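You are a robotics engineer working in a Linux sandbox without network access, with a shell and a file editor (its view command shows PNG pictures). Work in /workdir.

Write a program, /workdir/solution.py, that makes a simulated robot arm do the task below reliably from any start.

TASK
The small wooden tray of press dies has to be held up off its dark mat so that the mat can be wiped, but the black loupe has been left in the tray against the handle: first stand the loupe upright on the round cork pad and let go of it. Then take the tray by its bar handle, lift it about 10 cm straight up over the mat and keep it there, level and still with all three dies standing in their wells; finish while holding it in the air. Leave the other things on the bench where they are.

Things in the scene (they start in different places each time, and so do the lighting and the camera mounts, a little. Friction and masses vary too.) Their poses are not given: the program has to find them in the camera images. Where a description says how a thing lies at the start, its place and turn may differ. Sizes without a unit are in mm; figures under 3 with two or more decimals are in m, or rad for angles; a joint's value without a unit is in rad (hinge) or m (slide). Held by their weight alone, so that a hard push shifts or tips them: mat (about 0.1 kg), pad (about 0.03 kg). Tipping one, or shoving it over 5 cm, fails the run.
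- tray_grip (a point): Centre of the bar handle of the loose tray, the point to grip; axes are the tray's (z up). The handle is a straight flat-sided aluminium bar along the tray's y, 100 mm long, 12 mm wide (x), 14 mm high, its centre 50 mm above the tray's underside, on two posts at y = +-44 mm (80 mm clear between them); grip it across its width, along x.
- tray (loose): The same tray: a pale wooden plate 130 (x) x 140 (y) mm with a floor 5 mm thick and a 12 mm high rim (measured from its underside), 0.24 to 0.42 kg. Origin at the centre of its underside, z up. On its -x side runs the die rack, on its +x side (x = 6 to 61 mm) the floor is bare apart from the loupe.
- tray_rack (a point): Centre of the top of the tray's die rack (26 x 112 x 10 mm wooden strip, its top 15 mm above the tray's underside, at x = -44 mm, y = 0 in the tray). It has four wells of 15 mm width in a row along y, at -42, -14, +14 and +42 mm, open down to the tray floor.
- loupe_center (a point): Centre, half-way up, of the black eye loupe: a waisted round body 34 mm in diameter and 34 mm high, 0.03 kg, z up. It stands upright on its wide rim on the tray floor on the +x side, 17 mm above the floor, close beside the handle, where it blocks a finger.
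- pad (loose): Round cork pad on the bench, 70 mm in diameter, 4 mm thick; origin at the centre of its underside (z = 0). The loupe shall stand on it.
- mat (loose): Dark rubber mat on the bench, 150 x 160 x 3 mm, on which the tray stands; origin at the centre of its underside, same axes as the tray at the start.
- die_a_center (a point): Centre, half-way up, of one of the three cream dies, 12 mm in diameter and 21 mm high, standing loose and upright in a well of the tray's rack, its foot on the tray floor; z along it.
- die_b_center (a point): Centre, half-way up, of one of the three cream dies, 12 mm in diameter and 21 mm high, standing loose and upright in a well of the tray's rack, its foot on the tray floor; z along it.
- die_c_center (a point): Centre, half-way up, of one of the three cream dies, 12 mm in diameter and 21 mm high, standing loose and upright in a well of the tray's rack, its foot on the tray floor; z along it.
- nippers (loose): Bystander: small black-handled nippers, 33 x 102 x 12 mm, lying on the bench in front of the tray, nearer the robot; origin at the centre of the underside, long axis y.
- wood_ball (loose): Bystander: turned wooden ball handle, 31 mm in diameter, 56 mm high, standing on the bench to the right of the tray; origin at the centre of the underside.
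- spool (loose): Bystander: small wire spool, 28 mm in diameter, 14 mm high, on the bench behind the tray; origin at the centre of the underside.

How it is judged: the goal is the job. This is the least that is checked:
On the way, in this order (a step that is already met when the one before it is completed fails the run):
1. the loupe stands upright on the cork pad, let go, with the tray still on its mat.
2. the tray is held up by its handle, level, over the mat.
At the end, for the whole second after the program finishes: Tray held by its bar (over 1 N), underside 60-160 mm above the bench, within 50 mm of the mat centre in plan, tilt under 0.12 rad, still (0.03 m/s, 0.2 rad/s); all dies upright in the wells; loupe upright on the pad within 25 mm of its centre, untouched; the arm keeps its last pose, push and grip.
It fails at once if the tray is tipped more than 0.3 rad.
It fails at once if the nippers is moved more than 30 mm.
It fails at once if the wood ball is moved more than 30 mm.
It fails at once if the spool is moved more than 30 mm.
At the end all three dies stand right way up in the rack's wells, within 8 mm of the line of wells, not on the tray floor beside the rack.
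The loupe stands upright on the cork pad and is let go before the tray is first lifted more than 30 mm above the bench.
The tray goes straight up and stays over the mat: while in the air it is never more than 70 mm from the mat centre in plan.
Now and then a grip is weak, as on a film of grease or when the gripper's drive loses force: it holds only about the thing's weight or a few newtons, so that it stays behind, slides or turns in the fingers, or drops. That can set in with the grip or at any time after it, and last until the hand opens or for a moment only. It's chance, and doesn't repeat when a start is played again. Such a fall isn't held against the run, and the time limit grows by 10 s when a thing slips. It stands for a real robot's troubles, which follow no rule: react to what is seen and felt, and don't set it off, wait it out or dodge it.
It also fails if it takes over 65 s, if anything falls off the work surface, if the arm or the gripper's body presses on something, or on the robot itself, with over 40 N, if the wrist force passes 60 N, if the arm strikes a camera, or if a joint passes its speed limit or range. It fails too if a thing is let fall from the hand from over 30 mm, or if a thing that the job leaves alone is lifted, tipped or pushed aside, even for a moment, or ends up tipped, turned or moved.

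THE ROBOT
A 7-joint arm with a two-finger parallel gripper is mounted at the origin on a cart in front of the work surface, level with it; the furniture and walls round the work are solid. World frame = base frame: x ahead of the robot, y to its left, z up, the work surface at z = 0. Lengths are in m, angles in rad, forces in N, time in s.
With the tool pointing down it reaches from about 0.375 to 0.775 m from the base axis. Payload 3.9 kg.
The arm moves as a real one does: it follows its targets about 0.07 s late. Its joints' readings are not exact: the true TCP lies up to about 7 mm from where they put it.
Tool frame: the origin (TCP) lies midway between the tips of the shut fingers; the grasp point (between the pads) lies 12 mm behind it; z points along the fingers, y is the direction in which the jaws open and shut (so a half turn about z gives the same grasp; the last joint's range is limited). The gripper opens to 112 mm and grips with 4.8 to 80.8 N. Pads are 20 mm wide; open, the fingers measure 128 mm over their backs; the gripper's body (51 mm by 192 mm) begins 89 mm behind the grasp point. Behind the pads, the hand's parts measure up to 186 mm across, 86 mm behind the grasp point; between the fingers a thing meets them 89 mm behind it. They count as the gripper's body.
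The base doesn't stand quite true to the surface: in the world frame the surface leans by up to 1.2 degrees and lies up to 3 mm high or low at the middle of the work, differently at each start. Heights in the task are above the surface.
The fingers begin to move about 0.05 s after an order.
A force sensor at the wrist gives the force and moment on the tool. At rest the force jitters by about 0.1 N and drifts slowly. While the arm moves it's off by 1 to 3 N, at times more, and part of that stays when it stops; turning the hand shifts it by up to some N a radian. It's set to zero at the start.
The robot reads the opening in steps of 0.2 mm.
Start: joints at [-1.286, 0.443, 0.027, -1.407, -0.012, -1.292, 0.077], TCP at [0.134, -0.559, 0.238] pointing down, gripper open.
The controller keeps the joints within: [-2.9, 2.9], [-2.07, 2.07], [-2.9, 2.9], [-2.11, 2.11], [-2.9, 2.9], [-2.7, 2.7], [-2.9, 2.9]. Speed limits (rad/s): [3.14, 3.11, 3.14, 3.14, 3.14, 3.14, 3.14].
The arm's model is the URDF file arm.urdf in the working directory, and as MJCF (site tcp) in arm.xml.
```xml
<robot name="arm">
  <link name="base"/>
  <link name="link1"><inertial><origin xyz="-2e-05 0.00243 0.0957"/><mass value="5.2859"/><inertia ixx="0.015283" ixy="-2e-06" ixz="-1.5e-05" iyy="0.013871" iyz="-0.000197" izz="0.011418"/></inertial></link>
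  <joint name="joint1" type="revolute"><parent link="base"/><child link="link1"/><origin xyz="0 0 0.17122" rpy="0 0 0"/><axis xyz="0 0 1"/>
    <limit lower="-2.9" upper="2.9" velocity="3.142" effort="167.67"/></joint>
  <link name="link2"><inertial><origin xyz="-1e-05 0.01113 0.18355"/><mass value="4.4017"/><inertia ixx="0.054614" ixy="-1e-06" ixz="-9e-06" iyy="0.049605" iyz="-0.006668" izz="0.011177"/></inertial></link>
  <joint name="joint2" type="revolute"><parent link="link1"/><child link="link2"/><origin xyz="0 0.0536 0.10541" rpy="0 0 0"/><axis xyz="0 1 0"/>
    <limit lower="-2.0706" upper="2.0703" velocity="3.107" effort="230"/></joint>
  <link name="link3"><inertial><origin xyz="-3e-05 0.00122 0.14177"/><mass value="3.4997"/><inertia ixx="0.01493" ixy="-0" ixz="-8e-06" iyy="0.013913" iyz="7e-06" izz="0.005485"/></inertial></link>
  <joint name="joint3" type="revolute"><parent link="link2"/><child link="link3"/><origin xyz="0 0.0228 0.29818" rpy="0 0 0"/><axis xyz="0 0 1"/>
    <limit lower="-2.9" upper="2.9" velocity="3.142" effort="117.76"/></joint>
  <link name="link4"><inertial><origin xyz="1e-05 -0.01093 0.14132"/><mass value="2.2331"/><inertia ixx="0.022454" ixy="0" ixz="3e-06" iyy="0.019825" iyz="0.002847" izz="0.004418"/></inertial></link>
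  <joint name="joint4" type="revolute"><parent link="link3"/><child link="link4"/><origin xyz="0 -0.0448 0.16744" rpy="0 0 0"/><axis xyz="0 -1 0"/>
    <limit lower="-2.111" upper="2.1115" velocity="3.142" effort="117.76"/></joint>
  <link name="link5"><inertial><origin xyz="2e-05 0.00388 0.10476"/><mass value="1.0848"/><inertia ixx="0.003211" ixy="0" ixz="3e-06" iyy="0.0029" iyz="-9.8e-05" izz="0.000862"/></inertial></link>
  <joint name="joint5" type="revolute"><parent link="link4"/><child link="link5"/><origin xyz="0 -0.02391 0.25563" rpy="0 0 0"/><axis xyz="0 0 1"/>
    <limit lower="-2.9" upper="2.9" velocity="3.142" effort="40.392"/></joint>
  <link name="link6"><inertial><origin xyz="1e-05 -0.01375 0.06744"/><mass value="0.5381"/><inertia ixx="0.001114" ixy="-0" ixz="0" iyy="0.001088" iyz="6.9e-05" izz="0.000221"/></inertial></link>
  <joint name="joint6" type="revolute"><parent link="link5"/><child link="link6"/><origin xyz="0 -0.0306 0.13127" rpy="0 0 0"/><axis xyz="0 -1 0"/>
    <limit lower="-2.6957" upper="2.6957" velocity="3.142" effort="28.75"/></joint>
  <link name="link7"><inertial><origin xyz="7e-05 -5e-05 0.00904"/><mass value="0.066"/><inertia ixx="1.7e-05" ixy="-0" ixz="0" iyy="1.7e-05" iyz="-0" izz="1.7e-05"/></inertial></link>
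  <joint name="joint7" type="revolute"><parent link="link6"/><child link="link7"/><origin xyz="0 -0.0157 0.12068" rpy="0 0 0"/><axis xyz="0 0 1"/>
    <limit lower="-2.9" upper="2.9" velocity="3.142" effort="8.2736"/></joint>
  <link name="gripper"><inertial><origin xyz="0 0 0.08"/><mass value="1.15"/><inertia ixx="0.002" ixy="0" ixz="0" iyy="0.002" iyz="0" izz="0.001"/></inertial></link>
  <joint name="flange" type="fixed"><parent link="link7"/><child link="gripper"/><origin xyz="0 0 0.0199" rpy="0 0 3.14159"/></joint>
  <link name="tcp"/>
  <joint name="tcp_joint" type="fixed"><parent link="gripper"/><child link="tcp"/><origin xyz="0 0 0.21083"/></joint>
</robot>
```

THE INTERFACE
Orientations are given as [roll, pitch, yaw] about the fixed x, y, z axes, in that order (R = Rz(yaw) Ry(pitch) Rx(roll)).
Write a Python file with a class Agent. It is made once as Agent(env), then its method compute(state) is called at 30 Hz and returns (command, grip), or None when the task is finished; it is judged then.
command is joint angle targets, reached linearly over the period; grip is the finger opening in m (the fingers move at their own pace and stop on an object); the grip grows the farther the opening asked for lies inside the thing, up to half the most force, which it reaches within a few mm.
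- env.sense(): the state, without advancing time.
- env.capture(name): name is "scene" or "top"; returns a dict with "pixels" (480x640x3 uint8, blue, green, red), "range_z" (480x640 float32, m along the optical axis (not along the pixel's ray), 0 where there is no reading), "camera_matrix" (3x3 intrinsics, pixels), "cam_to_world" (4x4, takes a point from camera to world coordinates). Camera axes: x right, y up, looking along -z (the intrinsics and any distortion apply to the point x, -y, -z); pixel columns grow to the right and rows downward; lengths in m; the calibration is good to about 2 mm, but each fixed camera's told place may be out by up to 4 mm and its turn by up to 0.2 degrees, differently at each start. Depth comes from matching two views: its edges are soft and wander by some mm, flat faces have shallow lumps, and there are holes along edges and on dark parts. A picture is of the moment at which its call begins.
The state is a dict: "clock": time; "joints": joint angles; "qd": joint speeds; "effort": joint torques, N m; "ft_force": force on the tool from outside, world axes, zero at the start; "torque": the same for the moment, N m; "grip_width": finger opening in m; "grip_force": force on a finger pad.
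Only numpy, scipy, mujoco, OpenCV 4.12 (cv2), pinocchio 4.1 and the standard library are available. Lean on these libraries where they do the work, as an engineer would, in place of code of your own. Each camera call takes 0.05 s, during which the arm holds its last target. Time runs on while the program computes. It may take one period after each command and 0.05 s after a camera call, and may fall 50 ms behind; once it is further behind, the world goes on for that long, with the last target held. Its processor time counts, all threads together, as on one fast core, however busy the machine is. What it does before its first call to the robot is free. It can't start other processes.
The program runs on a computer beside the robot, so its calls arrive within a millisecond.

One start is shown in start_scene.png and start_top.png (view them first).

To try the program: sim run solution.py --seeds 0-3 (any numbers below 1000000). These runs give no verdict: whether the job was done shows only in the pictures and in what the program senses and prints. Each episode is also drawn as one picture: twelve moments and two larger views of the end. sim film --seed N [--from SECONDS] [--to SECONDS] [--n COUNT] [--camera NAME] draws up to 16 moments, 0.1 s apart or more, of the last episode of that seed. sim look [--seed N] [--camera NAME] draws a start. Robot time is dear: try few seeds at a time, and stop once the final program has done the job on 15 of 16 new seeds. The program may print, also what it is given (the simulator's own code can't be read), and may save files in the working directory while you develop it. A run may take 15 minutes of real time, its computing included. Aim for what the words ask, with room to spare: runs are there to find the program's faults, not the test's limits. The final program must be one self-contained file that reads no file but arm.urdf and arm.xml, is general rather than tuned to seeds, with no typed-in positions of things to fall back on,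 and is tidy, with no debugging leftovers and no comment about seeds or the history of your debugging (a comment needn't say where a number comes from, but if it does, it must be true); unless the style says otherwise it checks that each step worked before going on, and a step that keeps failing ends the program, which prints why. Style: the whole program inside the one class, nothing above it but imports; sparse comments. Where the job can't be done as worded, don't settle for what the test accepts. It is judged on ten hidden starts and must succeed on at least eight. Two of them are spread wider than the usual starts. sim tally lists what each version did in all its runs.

```bash
cd /workdir; ls -la; cat arm.xml; sim --help; nproc
```

View /workdir/start_scene.png

View /workdir/start_top.png

```text
total 1008
drwxr-xr-x  3 agent agent   4096 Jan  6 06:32 .
drwxr-xr-x 23 root  root    4096 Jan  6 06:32 ..
-rw-r--r--  1 agent agent   3468 Jan  1  1970 arm.urdf
-rw-r--r--  1 agent agent   2406 Jan  1  1970 arm.xml
drwxr-xr-x  2 agent agent   4096 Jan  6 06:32 pics
-rw-r--r--  1 agent agent 542349 Jan  1  1970 start_scene.png
-rw-r--r--  1 agent agent 463582 Jan  1  1970 start_top.png
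<mujoco model="arm">
  <compiler angle="radian" eulerseq="XYZ"/>
  <worldbody>
    <body name="link1" pos="0 0 0.17122" euler="0 0 0">
      <joint name="joint1" axis="0 0 1" range="-2.9 2.9" armature="4.43"/>
      <inertial pos="-2e-05 0.00243 0.0957" mass="5.2859" fullinertia="0.015283 0.013871 0.011418 -2e-06 -1.5e-05 -0.000197"/>
      <body name="link2" pos="0 0.0536 0.10541" euler="0 0 0">
        <joint name="joint2" axis="0 1 0" range="-2.0706 2.0703" armature="7.36"/>
        <inertial pos="-1e-05 0.01113 0.18355" mass="4.4017" fullinertia="0.054614 0.049605 0.011177 -1e-06 -9e-06 -0.006668"/>
        <body name="link3" pos="0 0.0228 0.29818" euler="0 0 0">
          <joint name="joint3" axis="0 0 1" range="-2.9 2.9" armature="2.54"/>
          <inertial pos="-3e-05 0.00122 0.14177" mass="3.4997" fullinertia="0.01493 0.013913 0.005485 -0 -8e-06 7e-06"/>
          <body name="link4" pos="0 -0.0448 0.16744" euler="0 0 0">
            <joint name="joint4" axis="0 -1 0" range="-2.111 2.1115" armature="1.55"/>
            <inertial pos="1e-05 -0.01093 0.14132" mass="2.2331" fullinertia="0.022454 0.019825 0.004418 0 3e-06 0.002847"/>
            <body name="link5" pos="0 -0.02391 0.25563" euler="0 0 0">
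              <joint name="joint5" axis="0 0 1" range="-2.9 2.9" armature="0.265"/>
              <inertial pos="2e-05 0.00388 0.10476" mass="1.0848" fullinertia="0.003211 0.0029 0.000862 0 3e-06 -9.8e-05"/>
              <body name="link6" pos="0 -0.0306 0.13127" euler="0 0 0">
                <joint name="joint6" axis="0 -1 0" range="-2.6957 2.6957" armature="0.163"/>
                <inertial pos="1e-05 -0.01375 0.06744" mass="0.5381" fullinertia="0.001114 0.001088 0.000221 -0 0 6.9e-05"/>
                <body name="link7" pos="0 -0.0157 0.12068" euler="0 0 0">
                  <joint name="joint7" axis="0 0 1" range="-2.9 2.9" armature="0.0205"/>
                  <inertial pos="7e-05 -5e-05 0.00904" mass="0.066" fullinertia="1.7e-05 1.7e-05 1.7e-05 -0 0 -0"/>
                  <body name="gripper" pos="0 0 0.0199" euler="0 0 3.14159">
                    <inertial pos="0 0 0.080" mass="1.15" diaginertia="0.002 0.002 0.001"/>
                    <site name="tcp" pos="0 0 0.21083"/>
                  </body>
                </body>
              </body>
            </body>
          </body>
        </body>
      </body>
    </body>
  </worldbody>
</mujoco>usage: sim [-h] {run,look,film,tally} ...

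positional arguments:
  {run,look,film,tally}

options:
  -h, --help            show this help message and exit
4
```

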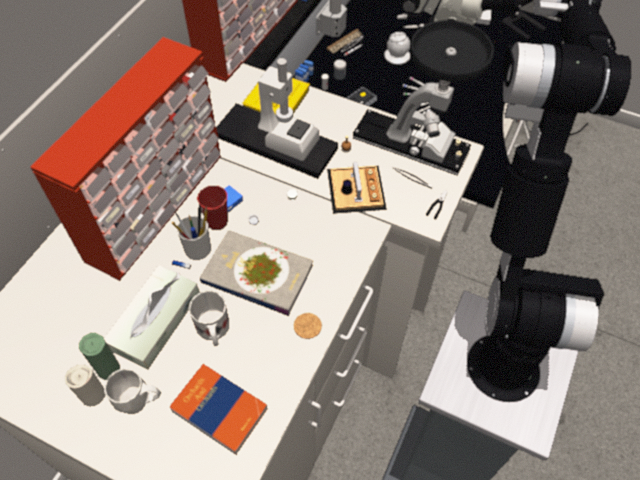

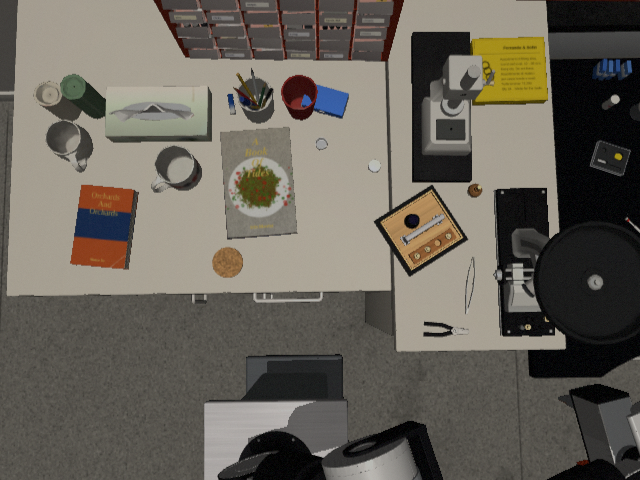

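```bash
cd /workdir; for c in run look film tally; do sim $c --help; done; ls pics; for s in 1 2 3 4 5 6; do sim look --seed $s --camera top; done; ls pics
```

```text
usage: sim run [-h] [--seeds SEEDS] [--film] program

positional arguments:
  program

options:
  -h, --help     show this help message and exit
  --seeds SEEDS
  --film
usage: sim look [-h] [--seed SEED] [--camera CAMERA]

options:
  -h, --help       show this help message and exit
  --seed SEED
  --camera CAMERA
usage: sim film [-h] [--seed SEED] [--from START] [--to STOP] [--n N]
                [--camera CAMERA]

options:
  -h, --help       show this help message and exit
  --seed SEED
  --from START
  --to STOP
  --n N
  --camera CAMERA
usage: sim tally [-h] [program]

positional arguments:
  program

options:
  -h, --help  show this help message and exit
picture: /workdir/pics/look_1.png
picture: /workdir/pics/look_2.png
picture: /workdir/pics/look_3.png
picture: /workdir/pics/look_4.png
picture: /workdir/pics/look_5.png
picture: /workdir/pics/look_6.png
look_1.png
look_2.png
look_3.png
look_4.png
look_5.png
look_6.png
```

```bash
cd /workdir; python -c "
import cv2,numpy as np
I=[cv2.imread(f'pics/look_{i}.png') for i in range(1,7)]
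print(I[0].shape)
cv2.imwrite('pics/m.png',np.vstack([np.hstack(I[0:2]),np.hstack(I[2:4]),np.hstack(I[4:6])]))"
```

View /workdir/pics/m.png

```text
(480, 640, 3)
```

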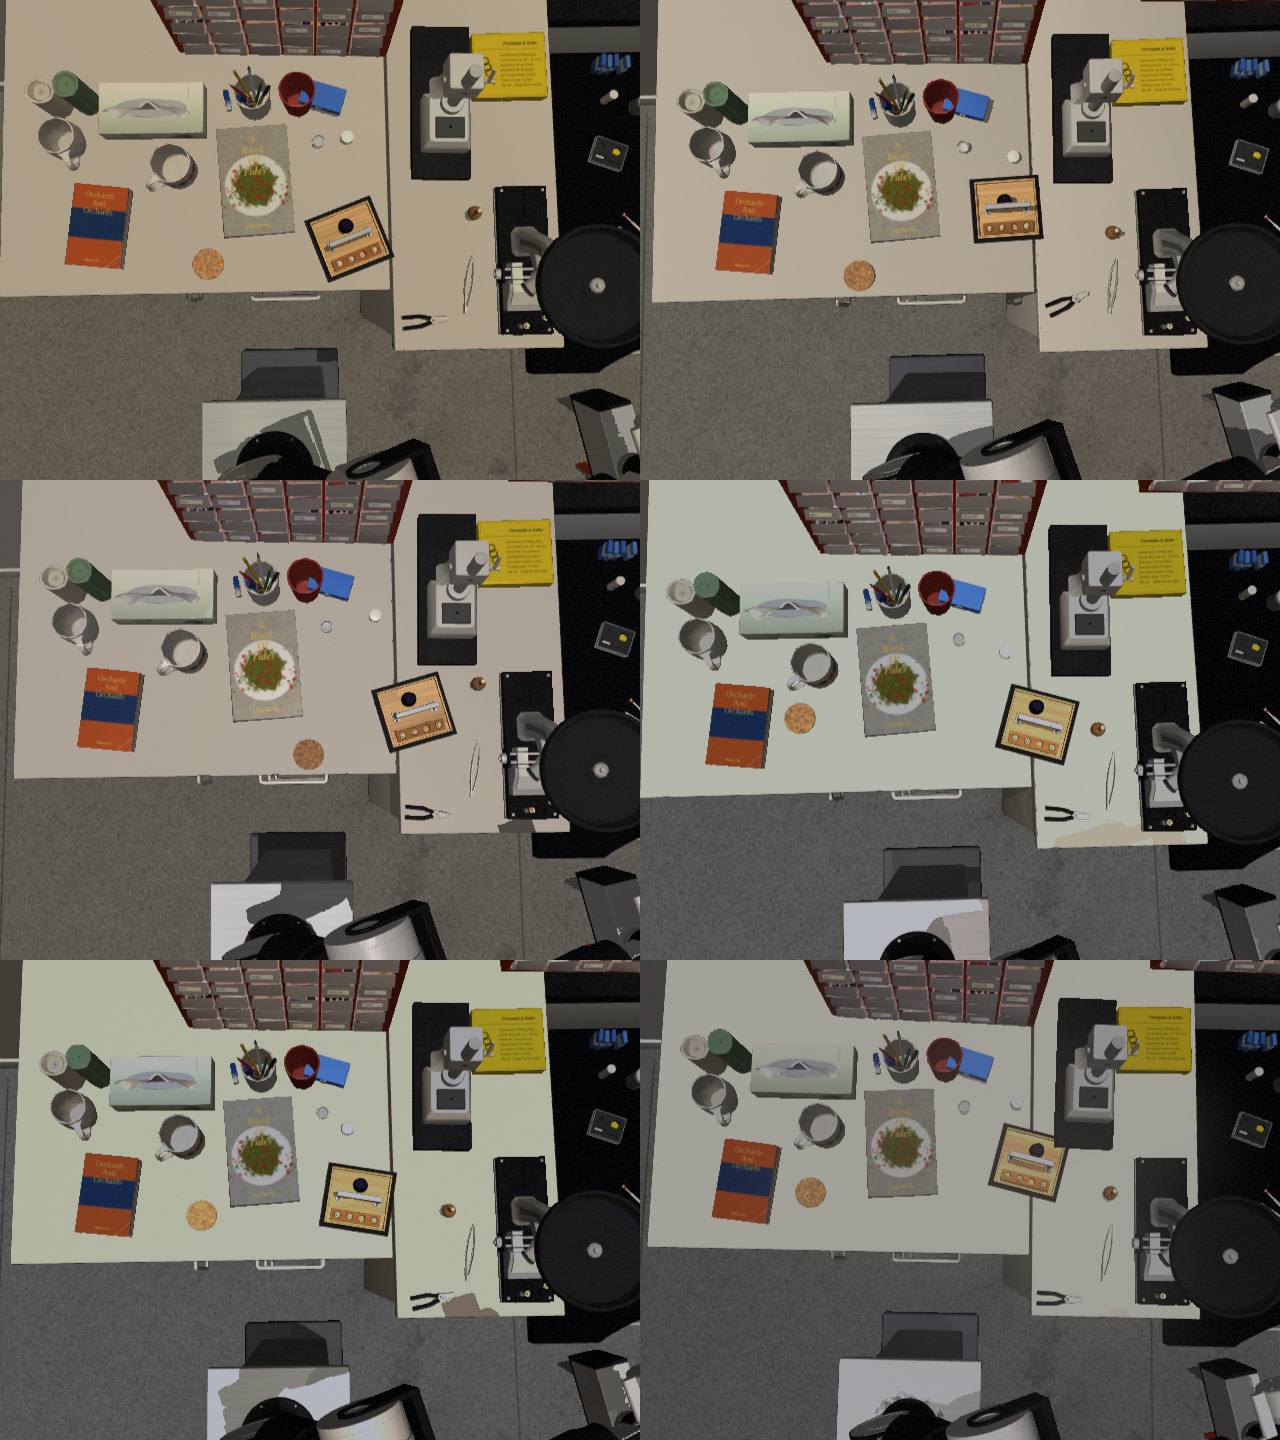

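```bash
cd /workdir; mkdir -p data; cat > cap.py <<'E'
import numpy as np, pickle, os, glob
class Agent:
    def __init__(s, env):
        s.env=env
    def compute(s, st):
        d={'st':st}
        for n in ('top','scene'):
            d[n]=[s.env.capture(n) for _ in range(3)]
        k=len(glob.glob('/workdir/data/c*.pkl'))
        pickle.dump(d,open(f'/workdir/data/c{k}_{os.getpid()}.pkl','wb'))
        print(k,st)
        return None
E
time sim run cap.py --seeds 0-7; ls data pics
```

```text
seed 0: ran (1.87 s, 0.27 s of it while the program computed)
  peaks (forces smoothed over 0.04 s; joint_speed as a share of its limit): {'wrist_N': 0.15, 'joint_speed': 0.0}
  printed:
    3 {'clock': 0.0, 'joints': array([-1.28609598,  0.44351581,  0.0274881 , -1.4080213 , -0.01209812,
           -1.2916097 ,  0.0770019 ]), 'qd': array([-8.54834124e-04, -2.70685622e-04, -5.98158437e-04,  3.84378212e-04,
           -5.17662811e-05,  4.74482850e-04,  4.45816838e-04]), 'effort': array([-1.50760270e-01, -4.05184725e+01, -1.52777805e+00,  1.78978466e+01,
           -7.36792276e-01,  2.90756479e-02,  7.88329687e-03]), 'ft_force': array([0., 0., 0.]), 'torque': array([-0.00211651, -0.00136904, -0.00318357]), 'grip_force': 0.0, 'grip_width': 0.112135}
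seed 1: ran (1.91 s, 0.31 s of it while the program computed)
  peaks (forces smoothed over 0.04 s; joint_speed as a share of its limit): {'wrist_N': 0.02, 'joint_speed': 0.0}
  printed:
    2 {'clock': 0.0, 'joints': array([-1.28611864,  0.4435214 ,  0.02747175, -1.4080292 , -0.01210517,
           -1.2916018 ,  0.07699937]), 'qd': array([-5.89088248e-04,  3.13582334e-05,  8.09795921e-04,  3.16768662e-04,
           -1.18898324e-04,  1.01158626e-03,  5.86781449e-04]), 'effort': array([ 5.20807869e-01, -4.08176651e+01, -1.26731608e+00,  1.30474158e+01,
           -6.74655845e-01,  1.26853714e-02,  7.75012696e-03]), 'ft_force': array([0., 0., 0.]), 'torque': array([ 0.00314157, -0.00718778,  0.00212658]), 'grip_force': 0.0, 'grip_width': 0.112135}
seed 2: ran (1.83 s, 0.23 s of it while the program computed)
  peaks (forces smoothed over 0.04 s; joint_speed as a share of its limit): {'wrist_N': 0.16, 'joint_speed': 0.0}
  printed:
    1 {'clock': 0.0, 'joints': array([-1.28608786,  0.44351603,  0.02749049, -1.4080214 , -0.01209724,
           -1.2916058 ,  0.0770005 ]), 'qd': array([ 4.54183392e-04,  3.07513553e-04,  4.90618994e-04, -6.98510872e-04,
            3.72531160e-04,  5.30658220e-04,  6.46856429e-06]), 'effort': array([-3.04882952e-01, -4.04502819e+01, -1.59749830e+00,  1.79067119e+01,
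           -7.47253542e-01,  3.38684130e-02, -1.43021862e-03]), 'ft_force': array([0., 0., 0.]), 'torque': array([ 0.00079119,  0.00412771, -0.00224811]), 'grip_force': 0.0, 'grip_width': 0.112135}
seed 3: ran (1.84 s, 0.24 s of it while the program computed)
  peaks (forces smoothed over 0.04 s; joint_speed as a share of its limit): {'wrist_N': 0.04, 'joint_speed': 0.0}
  printed:
    0 {'clock': 0.0, 'joints': array([-1.28607626,  0.44352407,  0.02750252, -1.40802698, -0.01208937,
           -1.2915994 ,  0.07700067]), 'qd': array([ 0.00012784,  0.00029321, -0.00016835,  0.00027348, -0.00047477,
           -0.00157286,  0.0002115 ]), 'effort': array([-6.67305873e-01, -4.09835274e+01, -1.82938583e+00,  1.30050477e+01,
           -7.81264409e-01,  2.23434044e-03,  9.48375710e-03]), 'ft_force': array([0., 0., 0.]), 'torque': array([-0.00209085, -0.00290666, -0.0044448 ]), 'grip_force': 0.0, 'grip_width': 0.112135}
seed 4: ran (1.72 s, 0.12 s of it while the program computed)
  peaks (forces smoothed over 0.04 s; joint_speed as a share of its limit): {'wrist_N': 0.02, 'joint_speed': 0.0}
  printed:
    4 {'clock': 0.0, 'joints': array([-1.28611465,  0.44352718,  0.02747627, -1.408026  , -0.01210339,
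           -1.29159989,  0.07699787]), 'qd': array([-2.30301094e-04, -2.81375525e-04, -2.41149389e-04,  4.80343937e-04,
            2.81124036e-04, -4.82471370e-04, -3.22684613e-05]), 'effort': array([ 4.13411385e-01, -3.28547074e+01, -1.34806609e+00,  1.30155286e+01,
           -6.94062832e-01,  1.03171593e-02, -3.45998955e-03]), 'ft_force': array([0., 0., 0.]), 'torque': array([ 0.00825584, -0.00592969,  0.00886583]), 'grip_force': 0.0, 'grip_width': 0.112135}
seed 5: ran (1.6 s)
  peaks (forces smoothed over 0.04 s; joint_speed as a share of its limit): {'wrist_N': 0.15, 'joint_speed': 0.0}
  printed:
    5 {'clock': 0.0, 'joints': array([-1.28609143,  0.44351477,  0.02748654, -1.40802394, -0.01209641,
           -1.29161251,  0.07699763]), 'qd': array([-0.00023075, -0.00072232,  0.00027712, -0.00039192,  0.00053075,
           -0.0010909 , -0.00022037]), 'effort': array([-2.30231814e-01, -3.22701008e+01, -1.53173300e+00,  1.79231091e+01,
           -7.46327193e-01,  4.42564498e-02,  1.13380567e-02]), 'ft_force': array([0., 0., 0.]), 'torque': array([-0.00069771,  0.00186756,  0.00299371]), 'grip_force': 0.0, 'grip_width': 0.112135}
seed 6: ran (1.81 s, 0.21 s of it while the program computed)
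  peaks (forces smoothed over 0.04 s; joint_speed as a share of its limit): {'wrist_N': 0.02, 'joint_speed': 0.0}
  printed:
    6 {'clock': 0.0, 'joints': array([-1.28611523,  0.44352056,  0.02747411, -1.40802888, -0.01210564,
           -1.29160339,  0.0769997 ]), 'qd': array([-4.60483682e-05, -2.74741479e-04, -2.92279962e-04, -3.09330486e-04,
            2.41592430e-04,  9.88058718e-04, -2.04842397e-05]), 'effort': array([ 3.92592080e-01, -3.25795962e+01, -1.30957871e+00,  1.30617638e+01,
           -7.00074369e-01,  2.49436461e-02,  1.79786523e-03]), 'ft_force': array([0., 0., 0.]), 'torque': array([0.00363211, 0.00132176, 0.00168459]), 'grip_force': 0.0, 'grip_width': 0.112135}
seed 7: ran (1.6 s)
  peaks (forces smoothed over 0.04 s; joint_speed as a share of its limit): {'wrist_N': 0.03, 'joint_speed': 0.0}
  printed:
    7 {'clock': 0.0, 'joints': array([-1.28608291,  0.44351835,  0.02749483, -1.40803069, -0.01209303,
           -1.29160905,  0.07699973]), 'qd': array([-1.81480250e-05,  9.55556589e-05,  7.16958352e-04, -1.09672229e-03,
            4.90612276e-04,  1.25561424e-03, -2.66305298e-04]), 'effort': array([-4.97593615e-01, -3.23928191e+01, -1.69258293e+00,  1.31025144e+01,
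           -7.69423975e-01,  2.54795910e-02,  8.44709879e-03]), 'ft_force': array([0., 0., 0.]), 'torque': array([-0.00443362,  0.00296913,  0.00804355]), 'grip_force': 0.0, 'grip_width': 0.112135}
8 run
data:
c0_997.pkl
c1_996.pkl
c2_995.pkl
c3_991.pkl
c4_1025.pkl
c5_1028.pkl
c6_1031.pkl
c7_1049.pkl

pics:
look_1.png
look_2.png
look_3.png
look_4.png
look_5.png
look_6.png
m.png

real	0m44.355s
user	0m0.068s
sys	0m0.013s
```

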